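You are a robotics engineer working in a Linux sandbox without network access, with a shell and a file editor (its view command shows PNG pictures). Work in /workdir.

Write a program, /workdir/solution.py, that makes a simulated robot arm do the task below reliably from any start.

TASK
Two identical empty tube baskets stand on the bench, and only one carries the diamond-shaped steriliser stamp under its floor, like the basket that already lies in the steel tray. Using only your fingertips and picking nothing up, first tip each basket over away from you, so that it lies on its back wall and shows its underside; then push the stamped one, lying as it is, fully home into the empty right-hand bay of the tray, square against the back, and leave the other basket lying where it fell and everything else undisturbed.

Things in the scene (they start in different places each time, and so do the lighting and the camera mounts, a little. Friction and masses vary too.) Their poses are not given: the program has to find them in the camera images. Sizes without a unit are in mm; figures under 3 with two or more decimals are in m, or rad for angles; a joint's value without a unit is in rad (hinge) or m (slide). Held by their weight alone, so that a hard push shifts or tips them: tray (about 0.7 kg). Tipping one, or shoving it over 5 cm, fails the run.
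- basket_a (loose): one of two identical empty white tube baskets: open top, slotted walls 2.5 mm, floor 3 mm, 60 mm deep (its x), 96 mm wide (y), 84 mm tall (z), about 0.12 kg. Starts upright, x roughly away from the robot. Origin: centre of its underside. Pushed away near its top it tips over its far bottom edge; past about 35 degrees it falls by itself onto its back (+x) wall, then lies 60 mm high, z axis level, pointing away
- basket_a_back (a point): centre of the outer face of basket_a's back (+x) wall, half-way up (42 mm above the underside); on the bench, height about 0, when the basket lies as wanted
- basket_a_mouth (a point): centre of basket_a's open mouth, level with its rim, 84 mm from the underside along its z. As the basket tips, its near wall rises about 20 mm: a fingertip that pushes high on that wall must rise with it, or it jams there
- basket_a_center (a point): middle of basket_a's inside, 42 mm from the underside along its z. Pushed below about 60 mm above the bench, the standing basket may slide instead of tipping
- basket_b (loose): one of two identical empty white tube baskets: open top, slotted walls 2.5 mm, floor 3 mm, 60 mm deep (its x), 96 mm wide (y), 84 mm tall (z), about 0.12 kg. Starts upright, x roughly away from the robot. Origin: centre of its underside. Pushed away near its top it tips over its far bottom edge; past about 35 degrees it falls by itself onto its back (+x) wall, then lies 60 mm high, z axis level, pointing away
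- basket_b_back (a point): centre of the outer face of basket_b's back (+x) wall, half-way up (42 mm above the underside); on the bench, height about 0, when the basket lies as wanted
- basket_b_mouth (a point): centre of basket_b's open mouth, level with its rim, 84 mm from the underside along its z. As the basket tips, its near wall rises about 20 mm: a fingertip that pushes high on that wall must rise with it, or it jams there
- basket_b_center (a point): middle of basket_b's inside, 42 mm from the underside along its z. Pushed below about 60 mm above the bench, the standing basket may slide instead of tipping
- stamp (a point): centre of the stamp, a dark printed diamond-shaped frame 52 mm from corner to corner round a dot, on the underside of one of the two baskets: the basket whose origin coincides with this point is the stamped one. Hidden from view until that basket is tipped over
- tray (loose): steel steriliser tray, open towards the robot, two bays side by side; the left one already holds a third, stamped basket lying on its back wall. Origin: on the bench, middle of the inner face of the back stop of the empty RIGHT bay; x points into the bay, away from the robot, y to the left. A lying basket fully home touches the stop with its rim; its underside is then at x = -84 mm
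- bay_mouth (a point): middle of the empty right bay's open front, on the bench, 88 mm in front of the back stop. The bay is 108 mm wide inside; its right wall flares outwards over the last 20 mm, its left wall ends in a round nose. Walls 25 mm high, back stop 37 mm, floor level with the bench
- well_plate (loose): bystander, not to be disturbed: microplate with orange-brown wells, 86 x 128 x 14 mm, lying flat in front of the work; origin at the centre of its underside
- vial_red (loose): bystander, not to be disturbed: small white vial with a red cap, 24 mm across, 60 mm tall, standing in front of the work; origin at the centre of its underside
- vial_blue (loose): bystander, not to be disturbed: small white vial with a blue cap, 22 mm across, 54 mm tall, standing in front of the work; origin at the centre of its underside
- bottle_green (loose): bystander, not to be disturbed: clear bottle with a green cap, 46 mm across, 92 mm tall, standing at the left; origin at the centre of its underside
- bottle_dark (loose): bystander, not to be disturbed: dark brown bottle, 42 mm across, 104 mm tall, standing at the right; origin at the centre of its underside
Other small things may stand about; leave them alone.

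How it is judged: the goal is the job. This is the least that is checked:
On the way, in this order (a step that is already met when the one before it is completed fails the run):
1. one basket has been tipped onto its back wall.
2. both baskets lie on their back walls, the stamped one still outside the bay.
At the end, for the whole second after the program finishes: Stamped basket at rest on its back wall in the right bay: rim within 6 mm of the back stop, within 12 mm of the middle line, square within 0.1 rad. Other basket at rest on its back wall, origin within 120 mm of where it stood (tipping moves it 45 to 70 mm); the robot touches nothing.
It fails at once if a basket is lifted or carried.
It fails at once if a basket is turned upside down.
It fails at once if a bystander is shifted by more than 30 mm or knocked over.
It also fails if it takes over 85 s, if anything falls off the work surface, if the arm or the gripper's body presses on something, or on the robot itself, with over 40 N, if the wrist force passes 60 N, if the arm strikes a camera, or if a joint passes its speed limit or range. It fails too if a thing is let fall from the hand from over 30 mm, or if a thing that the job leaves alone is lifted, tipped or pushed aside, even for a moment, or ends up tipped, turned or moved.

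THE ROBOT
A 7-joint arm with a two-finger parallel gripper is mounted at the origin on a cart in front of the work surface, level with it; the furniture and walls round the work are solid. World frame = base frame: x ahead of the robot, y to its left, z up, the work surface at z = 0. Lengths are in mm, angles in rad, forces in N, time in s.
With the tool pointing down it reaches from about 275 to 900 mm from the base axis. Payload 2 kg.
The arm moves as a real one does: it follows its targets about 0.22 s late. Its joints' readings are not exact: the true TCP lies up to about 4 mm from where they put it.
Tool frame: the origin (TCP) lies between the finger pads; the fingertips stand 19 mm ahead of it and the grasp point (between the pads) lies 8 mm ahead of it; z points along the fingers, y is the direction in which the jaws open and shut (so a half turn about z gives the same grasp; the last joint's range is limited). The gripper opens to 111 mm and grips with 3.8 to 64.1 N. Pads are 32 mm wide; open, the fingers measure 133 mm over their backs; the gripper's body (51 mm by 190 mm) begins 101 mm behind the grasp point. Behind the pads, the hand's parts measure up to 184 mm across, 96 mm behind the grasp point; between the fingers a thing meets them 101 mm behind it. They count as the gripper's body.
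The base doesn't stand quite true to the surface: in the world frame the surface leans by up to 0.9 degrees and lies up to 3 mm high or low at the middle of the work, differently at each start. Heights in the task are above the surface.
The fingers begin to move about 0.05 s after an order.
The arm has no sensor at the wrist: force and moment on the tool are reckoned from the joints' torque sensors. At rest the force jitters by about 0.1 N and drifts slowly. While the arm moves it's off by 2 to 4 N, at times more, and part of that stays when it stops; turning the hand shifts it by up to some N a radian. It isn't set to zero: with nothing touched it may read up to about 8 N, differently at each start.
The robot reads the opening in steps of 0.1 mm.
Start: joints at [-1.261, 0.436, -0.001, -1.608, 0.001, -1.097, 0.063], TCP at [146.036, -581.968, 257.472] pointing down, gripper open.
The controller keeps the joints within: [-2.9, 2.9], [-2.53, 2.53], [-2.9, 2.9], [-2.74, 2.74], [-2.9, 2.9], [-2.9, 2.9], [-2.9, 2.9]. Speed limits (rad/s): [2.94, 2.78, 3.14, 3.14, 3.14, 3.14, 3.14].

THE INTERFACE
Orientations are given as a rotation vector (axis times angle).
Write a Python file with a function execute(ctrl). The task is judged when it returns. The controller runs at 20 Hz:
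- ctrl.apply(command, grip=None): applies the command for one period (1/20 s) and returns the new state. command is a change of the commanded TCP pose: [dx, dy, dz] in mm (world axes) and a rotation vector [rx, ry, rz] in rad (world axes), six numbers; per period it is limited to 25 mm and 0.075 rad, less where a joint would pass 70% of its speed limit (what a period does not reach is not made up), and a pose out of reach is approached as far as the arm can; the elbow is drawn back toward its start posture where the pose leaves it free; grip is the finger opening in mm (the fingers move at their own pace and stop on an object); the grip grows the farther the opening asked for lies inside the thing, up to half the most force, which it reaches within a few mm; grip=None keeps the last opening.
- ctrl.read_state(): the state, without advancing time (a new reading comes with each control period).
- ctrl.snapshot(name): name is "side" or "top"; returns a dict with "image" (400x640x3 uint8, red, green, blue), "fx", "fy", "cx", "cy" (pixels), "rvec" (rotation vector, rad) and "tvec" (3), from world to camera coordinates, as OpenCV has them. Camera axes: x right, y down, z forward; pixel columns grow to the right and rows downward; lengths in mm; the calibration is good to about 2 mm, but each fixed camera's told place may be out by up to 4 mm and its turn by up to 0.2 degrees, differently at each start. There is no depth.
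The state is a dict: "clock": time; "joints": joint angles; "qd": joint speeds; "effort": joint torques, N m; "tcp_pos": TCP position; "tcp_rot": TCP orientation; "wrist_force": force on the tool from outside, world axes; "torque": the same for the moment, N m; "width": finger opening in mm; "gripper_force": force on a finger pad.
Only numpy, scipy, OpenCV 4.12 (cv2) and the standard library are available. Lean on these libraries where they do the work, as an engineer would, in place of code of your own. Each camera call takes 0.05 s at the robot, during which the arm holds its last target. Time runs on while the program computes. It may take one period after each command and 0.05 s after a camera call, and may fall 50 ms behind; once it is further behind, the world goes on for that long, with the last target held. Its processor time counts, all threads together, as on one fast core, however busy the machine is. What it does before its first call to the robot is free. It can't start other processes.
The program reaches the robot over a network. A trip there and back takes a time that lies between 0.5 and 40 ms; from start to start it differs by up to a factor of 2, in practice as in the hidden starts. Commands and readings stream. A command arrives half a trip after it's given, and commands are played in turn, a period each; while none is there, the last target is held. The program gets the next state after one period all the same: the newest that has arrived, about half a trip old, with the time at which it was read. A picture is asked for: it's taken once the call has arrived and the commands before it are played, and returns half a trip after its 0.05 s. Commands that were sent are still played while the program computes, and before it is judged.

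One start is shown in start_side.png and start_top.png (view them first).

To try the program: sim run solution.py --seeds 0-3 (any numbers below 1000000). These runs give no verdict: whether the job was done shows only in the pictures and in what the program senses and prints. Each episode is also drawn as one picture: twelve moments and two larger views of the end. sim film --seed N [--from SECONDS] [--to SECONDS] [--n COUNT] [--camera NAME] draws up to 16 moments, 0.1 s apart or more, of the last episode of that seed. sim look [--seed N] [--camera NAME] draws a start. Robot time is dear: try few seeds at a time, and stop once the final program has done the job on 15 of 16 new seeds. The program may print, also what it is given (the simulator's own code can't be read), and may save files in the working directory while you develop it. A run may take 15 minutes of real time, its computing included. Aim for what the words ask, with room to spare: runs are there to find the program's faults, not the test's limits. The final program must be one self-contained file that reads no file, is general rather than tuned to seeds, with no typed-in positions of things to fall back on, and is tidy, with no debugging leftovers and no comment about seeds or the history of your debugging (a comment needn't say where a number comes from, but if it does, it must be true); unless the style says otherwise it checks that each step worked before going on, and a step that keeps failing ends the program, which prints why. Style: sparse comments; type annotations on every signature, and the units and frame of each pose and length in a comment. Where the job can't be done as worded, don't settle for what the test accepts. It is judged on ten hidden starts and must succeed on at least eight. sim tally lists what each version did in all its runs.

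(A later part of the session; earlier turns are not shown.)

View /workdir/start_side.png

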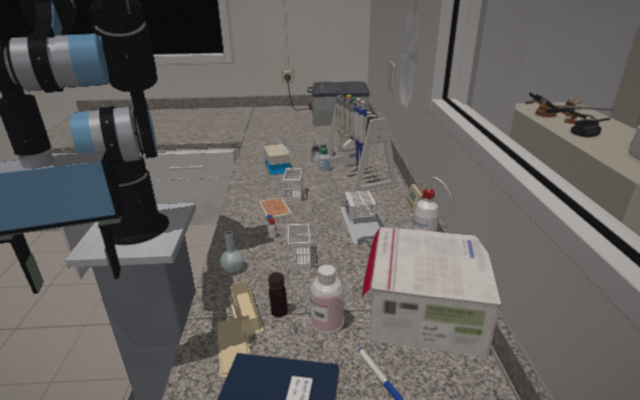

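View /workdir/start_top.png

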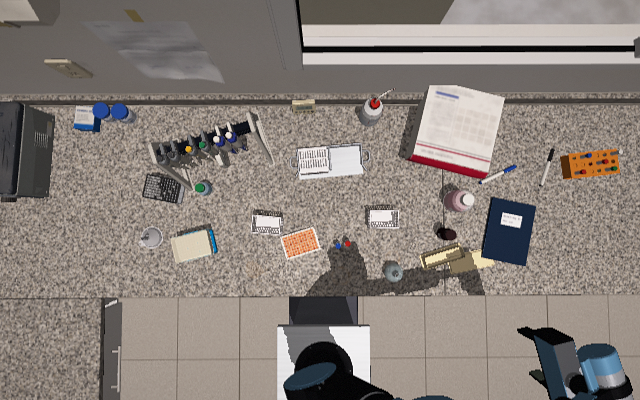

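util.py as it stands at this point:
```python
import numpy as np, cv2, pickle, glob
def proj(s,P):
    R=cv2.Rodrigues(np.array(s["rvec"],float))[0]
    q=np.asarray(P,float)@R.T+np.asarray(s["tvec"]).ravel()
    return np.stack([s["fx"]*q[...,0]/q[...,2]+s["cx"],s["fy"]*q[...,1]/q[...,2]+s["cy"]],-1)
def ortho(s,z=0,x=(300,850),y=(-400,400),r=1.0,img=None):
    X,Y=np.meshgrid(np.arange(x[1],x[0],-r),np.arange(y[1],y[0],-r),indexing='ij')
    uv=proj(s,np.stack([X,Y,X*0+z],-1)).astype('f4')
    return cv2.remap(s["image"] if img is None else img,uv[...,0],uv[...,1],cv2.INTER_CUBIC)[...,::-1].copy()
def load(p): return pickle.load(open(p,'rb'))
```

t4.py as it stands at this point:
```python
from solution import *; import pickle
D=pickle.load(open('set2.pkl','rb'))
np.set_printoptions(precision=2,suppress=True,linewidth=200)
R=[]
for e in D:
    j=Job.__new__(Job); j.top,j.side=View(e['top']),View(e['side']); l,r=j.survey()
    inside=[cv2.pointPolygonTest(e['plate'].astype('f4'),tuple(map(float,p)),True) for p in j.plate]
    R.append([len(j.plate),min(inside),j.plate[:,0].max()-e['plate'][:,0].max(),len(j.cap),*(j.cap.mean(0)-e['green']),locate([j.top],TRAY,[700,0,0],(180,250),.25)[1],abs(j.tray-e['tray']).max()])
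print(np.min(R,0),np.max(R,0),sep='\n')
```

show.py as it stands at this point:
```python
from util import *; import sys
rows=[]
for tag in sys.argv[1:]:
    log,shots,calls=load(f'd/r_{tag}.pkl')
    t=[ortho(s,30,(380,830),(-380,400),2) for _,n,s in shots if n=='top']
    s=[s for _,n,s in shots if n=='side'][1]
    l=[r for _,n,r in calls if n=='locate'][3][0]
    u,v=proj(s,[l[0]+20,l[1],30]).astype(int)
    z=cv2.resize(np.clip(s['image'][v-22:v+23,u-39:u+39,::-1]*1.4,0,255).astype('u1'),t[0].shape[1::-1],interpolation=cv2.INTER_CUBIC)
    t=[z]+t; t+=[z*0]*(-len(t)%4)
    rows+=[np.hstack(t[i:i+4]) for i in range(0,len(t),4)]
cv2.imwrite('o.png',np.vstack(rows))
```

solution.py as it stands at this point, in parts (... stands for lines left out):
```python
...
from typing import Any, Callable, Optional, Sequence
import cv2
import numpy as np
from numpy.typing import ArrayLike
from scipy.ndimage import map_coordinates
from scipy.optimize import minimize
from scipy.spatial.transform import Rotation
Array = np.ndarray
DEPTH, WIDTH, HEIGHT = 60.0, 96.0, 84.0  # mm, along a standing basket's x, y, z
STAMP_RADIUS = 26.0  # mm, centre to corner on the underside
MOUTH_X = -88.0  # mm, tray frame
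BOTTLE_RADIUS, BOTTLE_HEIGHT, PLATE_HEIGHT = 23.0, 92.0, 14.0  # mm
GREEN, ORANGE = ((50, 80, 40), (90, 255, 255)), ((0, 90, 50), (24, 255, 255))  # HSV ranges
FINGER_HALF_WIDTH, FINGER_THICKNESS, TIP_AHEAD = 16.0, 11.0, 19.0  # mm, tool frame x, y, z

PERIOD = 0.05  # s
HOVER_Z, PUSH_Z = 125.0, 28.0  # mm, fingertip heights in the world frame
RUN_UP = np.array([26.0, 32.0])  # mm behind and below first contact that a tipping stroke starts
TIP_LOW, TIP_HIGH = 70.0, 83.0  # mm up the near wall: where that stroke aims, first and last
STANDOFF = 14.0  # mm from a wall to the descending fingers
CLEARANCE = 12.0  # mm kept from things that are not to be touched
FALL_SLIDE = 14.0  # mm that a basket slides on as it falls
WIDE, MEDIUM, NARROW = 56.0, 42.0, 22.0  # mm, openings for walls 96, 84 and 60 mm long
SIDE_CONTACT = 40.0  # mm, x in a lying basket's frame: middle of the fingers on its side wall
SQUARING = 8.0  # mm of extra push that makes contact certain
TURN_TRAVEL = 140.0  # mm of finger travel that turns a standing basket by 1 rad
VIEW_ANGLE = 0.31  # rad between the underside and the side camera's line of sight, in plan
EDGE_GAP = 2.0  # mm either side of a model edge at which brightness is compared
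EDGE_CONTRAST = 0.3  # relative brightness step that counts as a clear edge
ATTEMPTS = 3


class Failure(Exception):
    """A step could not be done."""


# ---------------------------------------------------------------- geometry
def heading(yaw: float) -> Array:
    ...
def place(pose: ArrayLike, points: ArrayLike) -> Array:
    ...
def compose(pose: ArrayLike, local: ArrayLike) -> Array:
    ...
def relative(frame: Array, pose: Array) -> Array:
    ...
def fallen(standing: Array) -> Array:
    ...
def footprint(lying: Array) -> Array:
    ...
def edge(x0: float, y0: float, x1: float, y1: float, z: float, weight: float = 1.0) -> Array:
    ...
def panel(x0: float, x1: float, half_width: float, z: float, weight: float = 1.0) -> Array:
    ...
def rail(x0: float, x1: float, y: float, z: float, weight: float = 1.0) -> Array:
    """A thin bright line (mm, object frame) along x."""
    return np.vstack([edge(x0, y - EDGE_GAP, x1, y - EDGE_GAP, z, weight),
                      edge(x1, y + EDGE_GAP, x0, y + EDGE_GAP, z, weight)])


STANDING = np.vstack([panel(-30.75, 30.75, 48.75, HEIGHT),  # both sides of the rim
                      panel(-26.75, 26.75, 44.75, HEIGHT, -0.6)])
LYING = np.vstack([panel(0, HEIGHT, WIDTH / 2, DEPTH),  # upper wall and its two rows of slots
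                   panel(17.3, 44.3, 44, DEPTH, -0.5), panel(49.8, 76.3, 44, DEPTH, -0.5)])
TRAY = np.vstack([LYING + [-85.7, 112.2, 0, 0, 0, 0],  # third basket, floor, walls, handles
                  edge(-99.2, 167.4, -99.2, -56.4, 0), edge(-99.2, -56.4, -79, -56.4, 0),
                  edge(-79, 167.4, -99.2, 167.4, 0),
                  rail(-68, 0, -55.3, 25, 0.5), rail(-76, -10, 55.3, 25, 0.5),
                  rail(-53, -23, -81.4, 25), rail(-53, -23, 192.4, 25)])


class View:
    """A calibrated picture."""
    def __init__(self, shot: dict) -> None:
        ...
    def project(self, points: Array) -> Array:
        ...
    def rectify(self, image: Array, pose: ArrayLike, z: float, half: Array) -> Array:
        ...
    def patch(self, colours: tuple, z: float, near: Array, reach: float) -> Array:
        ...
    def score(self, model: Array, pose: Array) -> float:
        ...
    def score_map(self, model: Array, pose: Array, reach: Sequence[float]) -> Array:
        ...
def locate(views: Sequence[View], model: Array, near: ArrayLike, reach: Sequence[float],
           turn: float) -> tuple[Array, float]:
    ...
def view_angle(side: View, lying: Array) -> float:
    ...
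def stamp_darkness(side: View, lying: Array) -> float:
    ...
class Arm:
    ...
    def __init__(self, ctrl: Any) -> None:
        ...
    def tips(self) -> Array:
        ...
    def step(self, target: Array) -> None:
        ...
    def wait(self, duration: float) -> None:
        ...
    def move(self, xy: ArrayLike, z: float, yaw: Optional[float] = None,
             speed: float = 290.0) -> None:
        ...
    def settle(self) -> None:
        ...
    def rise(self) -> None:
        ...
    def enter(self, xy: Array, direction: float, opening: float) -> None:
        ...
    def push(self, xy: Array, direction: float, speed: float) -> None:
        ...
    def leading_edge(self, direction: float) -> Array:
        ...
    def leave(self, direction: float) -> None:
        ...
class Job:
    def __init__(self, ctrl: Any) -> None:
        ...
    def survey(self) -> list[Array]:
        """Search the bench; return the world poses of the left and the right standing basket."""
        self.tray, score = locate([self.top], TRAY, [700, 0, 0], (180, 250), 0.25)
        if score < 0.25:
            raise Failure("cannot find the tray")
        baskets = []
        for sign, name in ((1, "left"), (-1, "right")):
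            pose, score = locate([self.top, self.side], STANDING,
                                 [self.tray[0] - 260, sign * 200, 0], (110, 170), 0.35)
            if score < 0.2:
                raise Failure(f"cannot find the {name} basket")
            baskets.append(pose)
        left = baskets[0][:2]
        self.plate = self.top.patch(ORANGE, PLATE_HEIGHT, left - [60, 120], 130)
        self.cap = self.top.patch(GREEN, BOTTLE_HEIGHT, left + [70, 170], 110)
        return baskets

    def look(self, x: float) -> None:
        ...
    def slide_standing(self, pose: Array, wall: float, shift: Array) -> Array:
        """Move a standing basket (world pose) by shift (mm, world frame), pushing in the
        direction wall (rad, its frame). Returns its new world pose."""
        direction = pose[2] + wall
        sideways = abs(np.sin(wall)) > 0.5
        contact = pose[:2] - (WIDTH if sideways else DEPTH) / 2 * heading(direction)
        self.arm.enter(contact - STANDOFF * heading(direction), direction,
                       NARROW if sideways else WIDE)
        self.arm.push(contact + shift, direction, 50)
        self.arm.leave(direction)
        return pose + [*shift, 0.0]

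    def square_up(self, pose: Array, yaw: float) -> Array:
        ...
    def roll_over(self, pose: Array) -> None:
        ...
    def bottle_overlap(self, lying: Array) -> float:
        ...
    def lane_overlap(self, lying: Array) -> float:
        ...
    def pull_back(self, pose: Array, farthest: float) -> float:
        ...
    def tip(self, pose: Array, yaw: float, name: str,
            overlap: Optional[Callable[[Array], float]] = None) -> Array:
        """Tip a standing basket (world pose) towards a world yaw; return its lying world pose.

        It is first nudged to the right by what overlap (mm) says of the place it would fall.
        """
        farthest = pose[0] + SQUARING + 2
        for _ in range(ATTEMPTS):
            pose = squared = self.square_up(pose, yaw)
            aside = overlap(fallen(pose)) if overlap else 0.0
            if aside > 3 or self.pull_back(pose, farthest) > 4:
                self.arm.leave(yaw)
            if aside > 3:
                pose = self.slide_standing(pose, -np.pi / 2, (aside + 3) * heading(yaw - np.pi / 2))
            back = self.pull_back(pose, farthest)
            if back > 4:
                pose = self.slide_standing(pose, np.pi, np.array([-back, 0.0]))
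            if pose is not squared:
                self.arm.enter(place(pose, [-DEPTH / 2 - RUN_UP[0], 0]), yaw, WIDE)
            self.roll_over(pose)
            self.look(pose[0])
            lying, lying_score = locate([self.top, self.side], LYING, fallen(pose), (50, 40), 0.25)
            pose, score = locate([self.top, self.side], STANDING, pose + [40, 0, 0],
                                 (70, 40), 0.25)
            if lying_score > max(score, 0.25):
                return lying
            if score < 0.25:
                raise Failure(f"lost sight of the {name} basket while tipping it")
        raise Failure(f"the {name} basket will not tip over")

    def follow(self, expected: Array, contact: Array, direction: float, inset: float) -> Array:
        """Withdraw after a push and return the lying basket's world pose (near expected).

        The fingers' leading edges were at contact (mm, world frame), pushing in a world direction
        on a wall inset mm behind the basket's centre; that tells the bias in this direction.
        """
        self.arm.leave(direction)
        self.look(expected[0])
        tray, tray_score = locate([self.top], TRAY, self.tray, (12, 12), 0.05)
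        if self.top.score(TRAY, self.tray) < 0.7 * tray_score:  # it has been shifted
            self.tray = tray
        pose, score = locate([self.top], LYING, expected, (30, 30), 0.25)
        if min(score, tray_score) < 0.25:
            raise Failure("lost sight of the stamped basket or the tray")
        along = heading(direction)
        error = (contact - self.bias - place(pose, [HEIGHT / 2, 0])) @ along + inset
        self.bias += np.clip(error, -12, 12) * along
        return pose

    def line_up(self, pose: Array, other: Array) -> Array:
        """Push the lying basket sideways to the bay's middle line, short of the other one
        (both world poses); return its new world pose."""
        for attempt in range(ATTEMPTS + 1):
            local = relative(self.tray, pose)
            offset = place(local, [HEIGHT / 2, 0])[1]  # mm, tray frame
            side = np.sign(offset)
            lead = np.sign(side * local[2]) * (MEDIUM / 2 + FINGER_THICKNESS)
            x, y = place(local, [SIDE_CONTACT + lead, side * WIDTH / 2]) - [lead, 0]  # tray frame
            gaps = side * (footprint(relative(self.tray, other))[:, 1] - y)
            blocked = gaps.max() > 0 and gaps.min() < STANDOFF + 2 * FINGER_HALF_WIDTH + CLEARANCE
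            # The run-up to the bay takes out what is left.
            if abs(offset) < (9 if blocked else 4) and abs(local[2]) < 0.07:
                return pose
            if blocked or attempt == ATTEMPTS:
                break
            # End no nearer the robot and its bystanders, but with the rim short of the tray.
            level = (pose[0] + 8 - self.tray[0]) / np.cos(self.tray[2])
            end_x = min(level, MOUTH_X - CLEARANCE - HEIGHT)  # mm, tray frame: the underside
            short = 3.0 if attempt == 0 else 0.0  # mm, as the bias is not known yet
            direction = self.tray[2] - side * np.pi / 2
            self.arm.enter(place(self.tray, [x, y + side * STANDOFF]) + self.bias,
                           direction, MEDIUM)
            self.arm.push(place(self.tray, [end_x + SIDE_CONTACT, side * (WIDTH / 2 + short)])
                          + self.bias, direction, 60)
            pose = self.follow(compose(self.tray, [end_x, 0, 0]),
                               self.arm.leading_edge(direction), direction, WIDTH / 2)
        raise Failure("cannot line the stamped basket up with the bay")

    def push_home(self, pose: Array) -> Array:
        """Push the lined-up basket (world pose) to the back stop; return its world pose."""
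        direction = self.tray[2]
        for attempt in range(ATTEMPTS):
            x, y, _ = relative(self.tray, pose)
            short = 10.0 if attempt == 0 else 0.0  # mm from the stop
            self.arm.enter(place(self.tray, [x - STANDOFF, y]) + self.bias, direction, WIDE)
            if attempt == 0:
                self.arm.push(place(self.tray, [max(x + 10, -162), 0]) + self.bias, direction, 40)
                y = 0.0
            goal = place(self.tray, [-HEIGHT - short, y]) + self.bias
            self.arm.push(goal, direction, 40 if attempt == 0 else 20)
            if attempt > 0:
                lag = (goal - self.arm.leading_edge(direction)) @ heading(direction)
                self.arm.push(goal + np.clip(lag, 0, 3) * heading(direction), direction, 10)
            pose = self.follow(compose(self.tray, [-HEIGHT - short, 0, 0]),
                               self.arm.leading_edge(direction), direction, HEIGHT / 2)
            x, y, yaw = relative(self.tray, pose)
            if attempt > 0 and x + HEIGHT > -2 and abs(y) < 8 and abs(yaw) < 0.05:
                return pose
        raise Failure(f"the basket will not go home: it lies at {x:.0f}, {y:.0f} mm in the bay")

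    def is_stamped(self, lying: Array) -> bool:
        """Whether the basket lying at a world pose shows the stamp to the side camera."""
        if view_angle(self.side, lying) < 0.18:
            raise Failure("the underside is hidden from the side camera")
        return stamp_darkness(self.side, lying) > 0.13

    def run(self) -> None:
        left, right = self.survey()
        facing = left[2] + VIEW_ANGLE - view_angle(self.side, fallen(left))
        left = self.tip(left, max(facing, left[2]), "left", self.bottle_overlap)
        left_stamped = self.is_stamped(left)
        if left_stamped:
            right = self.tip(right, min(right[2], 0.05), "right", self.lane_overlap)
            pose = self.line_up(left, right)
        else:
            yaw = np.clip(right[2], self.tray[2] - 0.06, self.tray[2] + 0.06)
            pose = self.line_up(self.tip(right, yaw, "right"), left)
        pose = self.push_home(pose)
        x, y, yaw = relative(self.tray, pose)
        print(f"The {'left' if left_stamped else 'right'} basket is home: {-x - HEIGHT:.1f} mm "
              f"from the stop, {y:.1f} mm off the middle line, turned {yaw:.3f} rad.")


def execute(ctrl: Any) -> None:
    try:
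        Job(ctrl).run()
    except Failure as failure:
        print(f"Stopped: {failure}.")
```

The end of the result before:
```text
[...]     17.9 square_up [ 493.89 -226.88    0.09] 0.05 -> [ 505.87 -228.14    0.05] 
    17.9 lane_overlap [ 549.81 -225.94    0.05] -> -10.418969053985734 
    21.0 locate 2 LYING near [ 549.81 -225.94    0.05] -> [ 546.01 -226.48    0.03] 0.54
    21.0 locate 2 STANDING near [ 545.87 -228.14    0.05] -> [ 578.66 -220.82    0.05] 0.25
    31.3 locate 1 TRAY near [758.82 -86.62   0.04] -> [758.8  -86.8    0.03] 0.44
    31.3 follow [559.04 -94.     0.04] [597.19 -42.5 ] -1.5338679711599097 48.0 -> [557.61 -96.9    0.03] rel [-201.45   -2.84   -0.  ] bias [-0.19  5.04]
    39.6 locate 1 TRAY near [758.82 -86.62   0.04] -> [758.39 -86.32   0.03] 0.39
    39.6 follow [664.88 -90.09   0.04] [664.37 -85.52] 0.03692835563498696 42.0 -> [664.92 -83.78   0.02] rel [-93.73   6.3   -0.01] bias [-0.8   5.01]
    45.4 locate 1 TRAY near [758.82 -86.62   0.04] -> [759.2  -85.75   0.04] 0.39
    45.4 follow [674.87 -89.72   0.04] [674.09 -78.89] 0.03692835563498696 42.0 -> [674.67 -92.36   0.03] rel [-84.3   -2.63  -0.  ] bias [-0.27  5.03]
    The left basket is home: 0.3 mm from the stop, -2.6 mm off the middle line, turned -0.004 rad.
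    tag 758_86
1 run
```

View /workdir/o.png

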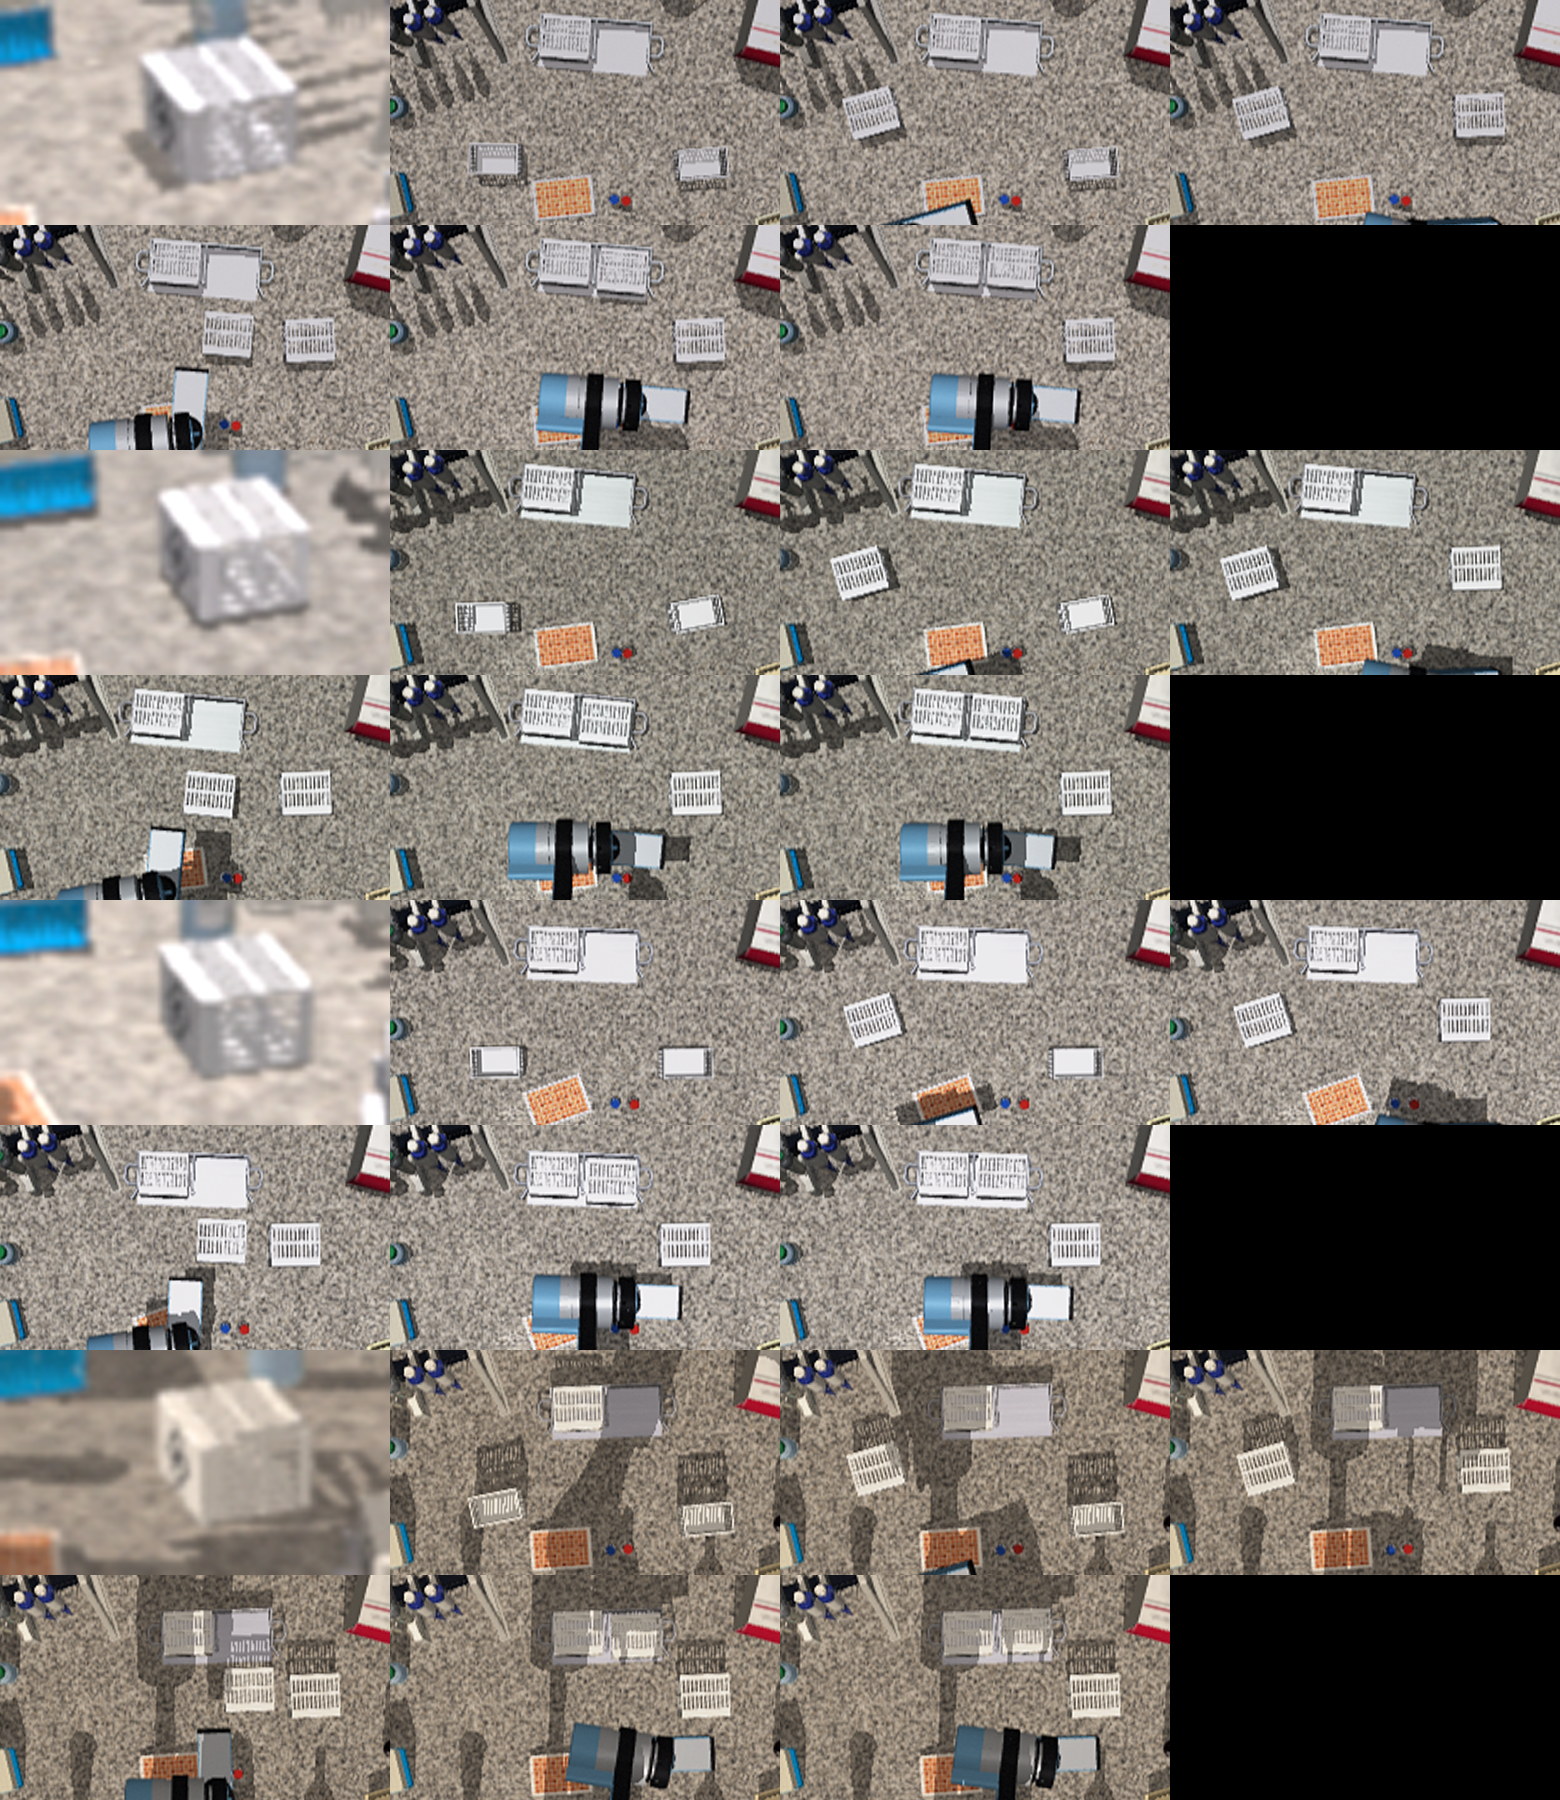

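```bash
cd /workdir; cat > t8.py <<'E'
from solution import *; from util import *
np.set_printoptions(precision=2,suppress=True,linewidth=200)
C=[]
for f in sorted(glob.glob('d/r_*')):
    _,sh,calls=load(f); tops=[(t,s) for t,n,s in sh if n=='top']; tray=calls[0][2][0]
    for t,n,r in calls:
        if n=='follow':
            s=min(tops,key=lambda a:abs(a[0]-t))[1]; rel=relative(tray,r)
            if rel[0]>-120 and abs(rel[1])>5: r=compose(tray,[rel[0],-2.6,0])
            C.append((View(s),r,rel[0]>-120))
def sides(x0,x1,w): return np.vstack([edge(x0,-48,x1,-48,60,w),edge(x1,48,x0,48,60,w)])
def rows(x0,x1,w): return np.vstack([edge(x1,-44,x1,44,60,w),edge(x0,44,x0,-44,60,w)])
base=np.vstack([panel(0,84,48,60),rows(17.3,44.3,-.5),rows(49.8,76.3,-.5)])
for name,M in dict(cur=LYING,noinner=base,bands=np.vstack([LYING,sides(0,17,2),sides(76,84,2),sides(44,50,2)]),both=np.vstack([base,sides(0,17,2),sides(76,84,2),sides(44,50,2)])).items():
    r=[];dy=[]
    for T,p,bay in C:
        ys=np.arange(-14,14.1,.5); S=np.array([T.score(M,compose(p,[0,y,0])) for y in ys])
        r.append(S[abs(ys)>5].max()/S[abs(ys)<3].max()); dy.append(ys[abs(ys)<3][S[abs(ys)<3].argmax()])
    r=np.array(r);b=np.array([c[2] for c in C]);print(name,'open',np.sort(r[~b])[-4:],'bay',np.sort(r[b])[-4:],np.std(dy))
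E
python3 t8.py
```

```text
cur open [0.64 0.7  0.71 0.73] bay [0.8  0.84 0.85 0.99] 0.09991315673568167
noinner open [0.68 0.71 0.72 0.74] bay [0.83 0.86 0.91 1.04] 0.22726483572157738
bands open [0.52 0.56 0.59 0.62] bay [0.71 0.72 0.83 0.95] 0.24650332429581734
both open [0.55 0.56 0.57 0.64] bay [0.7  0.81 0.9  1.  ] 0.39965262694272663
```

```bash
cd /workdir; python3 - <<'E'
s=open('solution.py').read()
def rep(a,b):
    global s
    assert s.count(a)==1,a
    s=s.replace(a,b)
def between(a,b,new):
    global s
    i=s.index(a); j=s.index(b,i); s=s[:i]+new+s[j:]
between("LYING = np","TRAY = np",'''LYING = np.vstack([panel(0, HEIGHT, WIDTH / 2, DEPTH),  # upper wall and its two rows of slots
                   panel(17.3, 44.3, 44, DEPTH, -0.5), panel(49.8, 76.3, 44, DEPTH, -0.5)]
                  + [edge(x0, y, x1, y, DEPTH, -2 * np.sign(y))  # ends of its solid bands
                     for x0, x1 in ((0, 17), (44, 50), (76, 84)) for y in (-WIDTH / 2, WIDTH / 2)])
''')
rep("FALL_SLIDE = 14.0","FALL_SLIDE = 12.0")
rep("ATTEMPTS = 3\n","MATCH = 0.25  # least score of a model that is really there\nSTAMP_DARKNESS = 0.15  # least darkening that counts as the stamp\nATTEMPTS = 3\n")
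rep('if score < 0.25:\n            raise Failure("cannot find the tray")','if score < MATCH:\n            raise Failure("cannot find the tray")')
rep("if score < 0.2:","if score < MATCH:")
rep("max(score, 0.25)","max(score, MATCH)")
rep("if score < 0.25:","if score < MATCH:")
rep("min(score, tray_score) < 0.25","min(score, tray_score) < MATCH")
rep("> 0.13","> STAMP_DARKNESS")
rep("short = 3.0 if","short = 4.5 if")
rep('''        pose, score = locate([self.top], LYING, expected, (30, 30), 0.25)
''','''        in_bay = relative(self.tray, expected)[0] + HEIGHT > MOUTH_X
        pose, score = locate([self.top], LYING, expected, (30, 4 if in_bay else 30), 0.25)
''')
between("    def push_home","    def is_stamped",'''    def push_home(self, pose: Array) -> Array:
        """Push the lined-up basket (world pose) to the back stop; return its world pose.

        It stops short once to be measured, so that the last push doesn't shove the tray.
        """
        arm, direction = self.arm, self.tray[2]
        for attempt in range(ATTEMPTS):
            x, y, _ = relative(self.tray, pose)
            gap = 10.0 if attempt == 0 else 0.4  # mm from the stop
            end = compose(self.tray, [-HEIGHT - gap, 0, 0])
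            goal = end[:2] + self.bias
            if attempt == 0:
                arm.enter(place(self.tray, [x - STANDOFF, y]) + self.bias, direction, WIDE)
                centred_x = max(x, MOUTH_X - HEIGHT) + 10  # mm, tray frame
                arm.push(place(self.tray, [centred_x, 0]) + self.bias, direction, 40)
                arm.push(goal, direction, 40)
            else:
                arm.enter(place(self.tray, [x - STANDOFF, 0]) + self.bias, direction, WIDE)
                arm.push(goal, direction, 20)
                lag = (goal - arm.leading_edge(direction)) @ heading(direction)
                arm.push(goal + np.clip(lag, 0, 3) * heading(direction), direction, 10)
            pose = self.follow(end, direction, HEIGHT / 2)
            x, y, yaw = relative(self.tray, pose)
            if attempt > 0 and x + HEIGHT > -2.5 and abs(y) < 8 and abs(yaw) < 0.05:
                return pose
        raise Failure(f"the basket will not go home: it lies at {x:.0f}, {y:.0f} mm in the bay")

''')
between("    def follow(","        self.arm.leave(direction)\n        self.look",'''    def follow(self, expected: Array, direction: float, inset: float) -> Array:
        """Withdraw after a push and return the lying basket's world pose (near expected).

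        The fingers pushed in a world direction (rad) on a wall inset mm behind the basket's
        centre; where they stopped tells the bias in that direction.
        """
        contact = self.arm.leading_edge(direction)
''')
rep('''            pose = self.follow(compose(self.tray, [end_x, 0, 0]),
                               self.arm.leading_edge(direction), direction, WIDTH / 2)''','''            pose = self.follow(compose(self.tray, [end_x, 0, 0]), direction, WIDTH / 2)''')
between("        print(f\"The {'left'","\n\ndef execute",'''        gap = max(0.0, -x - HEIGHT)  # mm
        print(f"The {'left' if left_stamped else 'right'} basket is home: {gap:.1f} mm from the "
              f"stop, {y:.1f} mm off the middle line, turned {yaw:.3f} rad.")
''')
open('solution.py','w').write(s)
E
python3 t4.py; cat solution.py hook.py > dev.py; (sim run dev.py --seeds 122-125; sim run dev.py --seeds 132) > log1.txt; grep -v "1 LYING\|drawn\|pull_back\|view_angle\|STANDING" log1.txt | cut -c1-190; python3 show.py $(grep tag log1.txt | awk '{print $2}')
```

View /workdir/o.png

```text
[1651.      4.04  -12.32  151.      1.74    1.42    0.38    0.01]
[1913.      8.11   -6.2   203.      2.59    3.73    0.68    0.33]
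seed 122: ran (57.48 s, 0.27 s of it while the program computed)
  peaks (forces smoothed over 0.04 s; joint_speed as a share of its limit): {'wrist_N': 2.36, 'joint_speed': 0.44}
  printed:
    0.0 locate 1 TRAY near [700   0   0] -> [774.99 -84.14  -0.07] 0.61
    6.7 square_up [513.95 207.1   -0.19] 0.29284582994188546 -> [570.45 220.55   0.29] 
    6.7 bottle_overlap [610.66 232.68   0.29] -> -18.917182715633203 
    11.8 slide_standing [570.45 220.55   0.29] 3.141592653589793 [-46.5   0. ] -> [523.95 220.55   0.29] 
    16.5 locate 2 LYING near [564.16 232.68   0.29] -> [558.34 226.57   0.29] 0.59
    16.5 stamp_darkness [558.34 226.57   0.29] -> 0.27587372 
    19.6 square_up [ 517.51 -185.3     0.06] 0.05 -> [ 526.86 -185.72    0.05] 
    19.6 lane_overlap [ 568.81 -183.62    0.05] -> 16.000628274923876 
    25.2 slide_standing [ 526.86 -185.72    0.05] -1.5707963267948966 [  0.95 -18.98] -> [ 527.81 -204.7     0.05] 
    30.8 locate 2 LYING near [ 569.76 -202.6     0.05] -> [ 561.81 -207.34    0.05] 0.64
    41.4 locate 1 TRAY near [774.99 -84.14  -0.07] -> [774.99 -84.16  -0.07] 0.65
    41.4 follow [566.34 -69.42  -0.07] -1.6412021428410184 48.0 -> [564.09 -69.34  -0.07] rel [-211.42   -0.08   -0.  ] bias [0.26 3.68]
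    49.9 locate 1 TRAY near [774.99 -84.14  -0.07] -> [773.32 -84.54  -0.08] 0.58
    49.9 follow [681.22 -77.52  -0.07] -0.07040581604612177 42.0 -> [677.67 -77.68  -0.07] rel [-97.54  -0.4    0.  ] bias [3.49 3.45]
    56.0 locate 1 TRAY near [774.99 -84.14  -0.07] -> [774.84 -84.24  -0.07] 0.64
    56.0 follow [690.8  -78.2   -0.07] -0.07040581604612177 42.0 -> [690.26 -77.12  -0.09] rel [-85.02   1.04  -0.02] bias [4.34 3.39]
    The left basket is home: 1.0 mm from the stop, 1.0 mm off the middle line, turned -0.019 rad.
    tag 774_84
seed 123: ran (45.08 s, 0.19 s of it while the program computed)
  peaks (forces smoothed over 0.04 s; joint_speed as a share of its limit): {'wrist_N': 2.48, 'joint_speed': 0.36}
  printed:
    0.0 locate 1 TRAY near [700   0   0] -> [778.39 -86.45  -0.07] 0.57
    6.5 square_up [494.95 229.78  -0.11] 0.30761068474870434 -> [544.08 240.56   0.31] 
    6.5 bottle_overlap [584.1  253.27   0.31] -> -11.65774207866798 
    11.5 slide_standing [544.08 240.56   0.31] 3.141592653589793 [-39.13   0.  ] -> [504.95 240.56   0.31] 
    16.2 locate 2 LYING near [544.98 253.27   0.31] -> [548.65 248.78   0.3 ] 0.43
    16.2 stamp_darkness [548.65 248.78   0.3 ] -> -0.016821034 
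    19.3 square_up [ 521.78 -182.32   -0.1 ] -0.09742627764965475 -> [ 529.78 -182.32   -0.1 ] 
    22.3 locate 2 LYING near [ 571.58 -186.41   -0.1 ] -> [ 571.84 -186.86   -0.09] 0.59
    29.5 locate 1 TRAY near [778.39 -86.45  -0.07] -> [778.52 -86.43  -0.07] 0.63
    29.5 follow [579.84 -71.6   -0.07] 1.4961322826846932 48.0 -> [579.62 -73.86  -0.07] rel [-199.15   -2.27    0.01] bias [-0.15 -2.06]
    37.8 locate 1 TRAY near [778.39 -86.45  -0.07] -> [778.03 -86.66  -0.08] 0.60
    37.8 follow [684.65 -79.44  -0.07] -0.07466404411020337 42.0 -> [687.34 -80.01  -0.07] rel [-91.28  -0.37   0.  ] bias [-3.06 -1.84]
    43.6 locate 1 TRAY near [778.39 -86.45  -0.07] -> [777.96 -86.75  -0.08] 0.59
    43.6 follow [694.22 -80.16  -0.07] -0.07466404411020337 42.0 -> [694.07 -80.67  -0.07] rel [-84.51  -0.52   0.  ] bias [-2.96 -1.85]
    The right basket is home: 0.5 mm from the stop, -0.5 mm off the middle line, turned 0.003 rad.
    tag 778_86
seed 124: ran (53.5 s, 0.23 s of it while the program computed)
  peaks (forces smoothed over 0.04 s; joint_speed as a share of its limit): {'wrist_N': 2.44, 'joint_speed': 0.54}
  printed:
    0.0 locate 1 TRAY near [700   0   0] -> [782.94 -39.95   0.05] 0.54
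    6.1 square_up [518.99 231.82   0.04] 0.3045031753074503 -> [552.31 237.79   0.3 ] 
    6.1 bottle_overlap [592.37 250.38   0.3 ] -> 9.412833750152686 
    11.6 slide_standing [552.31 237.79   0.3 ] -1.5707963267948966 [  3.72 -11.84] -> [556.03 225.95   0.3 ] 
    16.4 slide_standing [556.03 225.95   0.3 ] 3.141592653589793 [-27.03   0.  ] -> [528.99 225.95   0.3 ] 
    21.1 locate 2 LYING near [569.06 238.54   0.3 ] -> [571.21 232.49   0.29] 0.52
    21.1 stamp_darkness [571.21 232.49   0.29] -> 0.22381614 
    24.4 square_up [ 509.94 -215.8    -0.16] -0.15664303640533767 -> [ 517.94 -215.8    -0.16] 
    24.4 lane_overlap [ 559.43 -222.35   -0.16] -> -51.06344316682893 
    27.5 locate 2 LYING near [ 559.43 -222.35   -0.16] -> [ 558.93 -220.86   -0.16] 0.57
    37.8 locate 1 TRAY near [782.94 -39.95   0.05] -> [782.89 -39.95   0.05] 0.54
    37.8 follow [579.21 -51.02   0.05] -1.5165020019898885 48.0 -> [576.98 -48.62   0.04] rel [-206.13    2.52   -0.01] bias [-0.13  2.31]
    46.3 locate 1 TRAY near [782.94 -39.95   0.05] -> [782.86 -39.98   0.05] 0.55
    46.3 follow [689.08 -45.05   0.05] 0.05429432480500797 42.0 -> [693.98 -43.86   0.04] rel [-89.05   0.92  -0.01] bias [-5.04  2.05]
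    52.0 locate 1 TRAY near [782.94 -39.95   0.05] -> [782.87 -39.95   0.05] 0.55
    52.0 follow [698.67 -44.53   0.05] 0.05429432480500797 42.0 -> [698.96 -43.99   0.04] rel [-84.08   0.52  -0.01] bias [-5.19  2.04]
    The left basket is home: 0.1 mm from the stop, 0.5 mm off the middle line, turned -0.010 rad.
    tag 782_39
seed 125: ran (57.28 s, 0.17 s of it while the program computed)
  peaks (forces smoothed over 0.04 s; joint_speed as a share of its limit): {'wrist_N': 2.45, 'joint_speed': 0.41}
  printed:
    0.0 locate 1 TRAY near [700   0   0] -> [773.52 -77.24   0.08] 0.54
    6.7 square_up [493.33 231.32  -0.19] 0.29647533714421415 -> [549.46 244.59   0.3 ] 
    6.7 bottle_overlap [589.62 256.86   0.3 ] -> 17.251600480135266 
    12.2 slide_standing [549.46 244.59   0.3 ] -1.5707963267948966 [  5.92 -19.37] -> [555.37 225.22   0.3 ] 
    17.6 slide_standing [555.37 225.22   0.3 ] 3.141592653589793 [-52.04   0.  ] -> [503.33 225.22   0.3 ] 
    22.2 locate 2 LYING near [543.49 237.49   0.3 ] -> [537.89 232.06   0.29] 0.57
    22.2 stamp_darkness [537.89 232.06   0.29] -> -0.016279865 
    25.7 square_up [ 494.09 -231.14   -0.04] 0.015656161454152773 -> [ 507.86 -229.41    0.02] 
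    28.8 locate 2 LYING near [ 549.86 -228.75    0.02] -> [ 545.47 -229.11    0.02] 0.61
    36.3 locate 1 TRAY near [773.52 -77.24   0.08] -> [773.47 -77.26   0.08] 0.61
    36.3 follow [553.47 -93.92   0.08] 1.6464524882490492 48.0 -> [ 551.69 -101.15    0.07] rel [-223.01   -7.07   -0.01] bias [-0.24  3.19]
    40.9 locate 1 TRAY near [773.52 -77.24   0.08] -> [773.48 -77.26   0.08] 0.61
    40.9 follow [559.69 -93.44   0.08] 1.6464524882490492 48.0 -> [553.82 -94.46   0.08] rel [-220.37   -0.56    0.  ] bias [-0.25  3.32]
    49.7 locate 1 TRAY near [773.52 -77.24   0.08] -> [771.74 -78.     0.06] 0.52
    49.7 follow [679.79 -84.34   0.08] 0.07565616145415277 42.0 -> [677.02 -84.77   0.09] rel [-96.79  -0.22   0.01] bias [2.49 3.53]
    55.8 locate 1 TRAY near [773.52 -77.24   0.08] -> [773.7  -77.28   0.08] 0.62
    55.8 follow [689.36 -83.62   0.08] 0.07565616145415277 42.0 -> [688.88 -82.18   0.07] rel [-84.77   1.47  -0.01] bias [3.01 3.57]
    The right basket is home: 0.8 mm from the stop, 1.5 mm off the middle line, turned -0.009 rad.
    tag 773_77
4 run
seed 132: ran (56.01 s, 0.18 s of it while the program computed)
  peaks (forces smoothed over 0.04 s; joint_speed as a share of its limit): {'wrist_N': 2.33, 'joint_speed': 0.55}
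  printed:
    0.0 locate 1 TRAY near [700   0   0] -> [770.31 -70.07   0.06] 0.56
    6.2 square_up [507.43 204.29  -0.08] 0.2998269077193833 -> [552.41 213.83   0.3 ] 
    6.2 bottle_overlap [592.54 226.23   0.3 ] -> -37.73763113674022 
    11.2 slide_standing [552.41 213.83   0.3 ] 3.141592653589793 [-34.98   0.  ] -> [517.43 213.83   0.3 ] 
    15.8 locate 2 LYING near [557.56 226.23   0.3 ] -> [558.3  221.15   0.3 ] 0.40
    15.8 stamp_darkness [558.3  221.15   0.3 ] -> 0.25792342 
    18.9 square_up [ 518.05 -187.75   -0.19] -0.18609958053906428 -> [ 526.05 -187.75   -0.19] 
    18.9 lane_overlap [ 567.33 -195.52   -0.19] -> 4.634819463066194 
    24.3 slide_standing [ 526.05 -187.75   -0.19] -1.5707963267948966 [-1.41 -7.5 ] -> [ 524.64 -195.25   -0.19] 
    29.9 locate 2 LYING near [ 565.91 -203.02   -0.19] -> [ 563.29 -207.83   -0.19] 0.61
    40.5 locate 1 TRAY near [770.31 -70.07   0.06] -> [770.39 -70.01   0.06] 0.61
    40.5 follow [566.3  -81.43   0.06] -1.51520542337452 48.0 -> [565.2  -82.27   0.04] rel [-205.46   -0.78   -0.01] bias [-0.34  6.08]
    48.8 locate 1 TRAY near [770.31 -70.07   0.06] -> [770.65 -69.99   0.06] 0.53
    48.8 follow [676.45 -75.3    0.06] 0.05559090342037649 42.0 -> [679.4  -74.59   0.05] rel [-91.02   0.54  -0.  ] bias [-3.38  5.92]
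    54.6 locate 1 TRAY near [770.31 -70.07   0.06] -> [770.63 -69.98   0.06] 0.53
    54.6 follow [686.04 -74.76   0.06] 0.05559090342037649 42.0 -> [686.   -74.31   0.05] rel [-84.41   0.45  -0.01] bias [-3.36  5.92]
    The left basket is home: 0.4 mm from the stop, 0.5 mm off the middle line, turned -0.006 rad.
    tag 770_70
1 run
```

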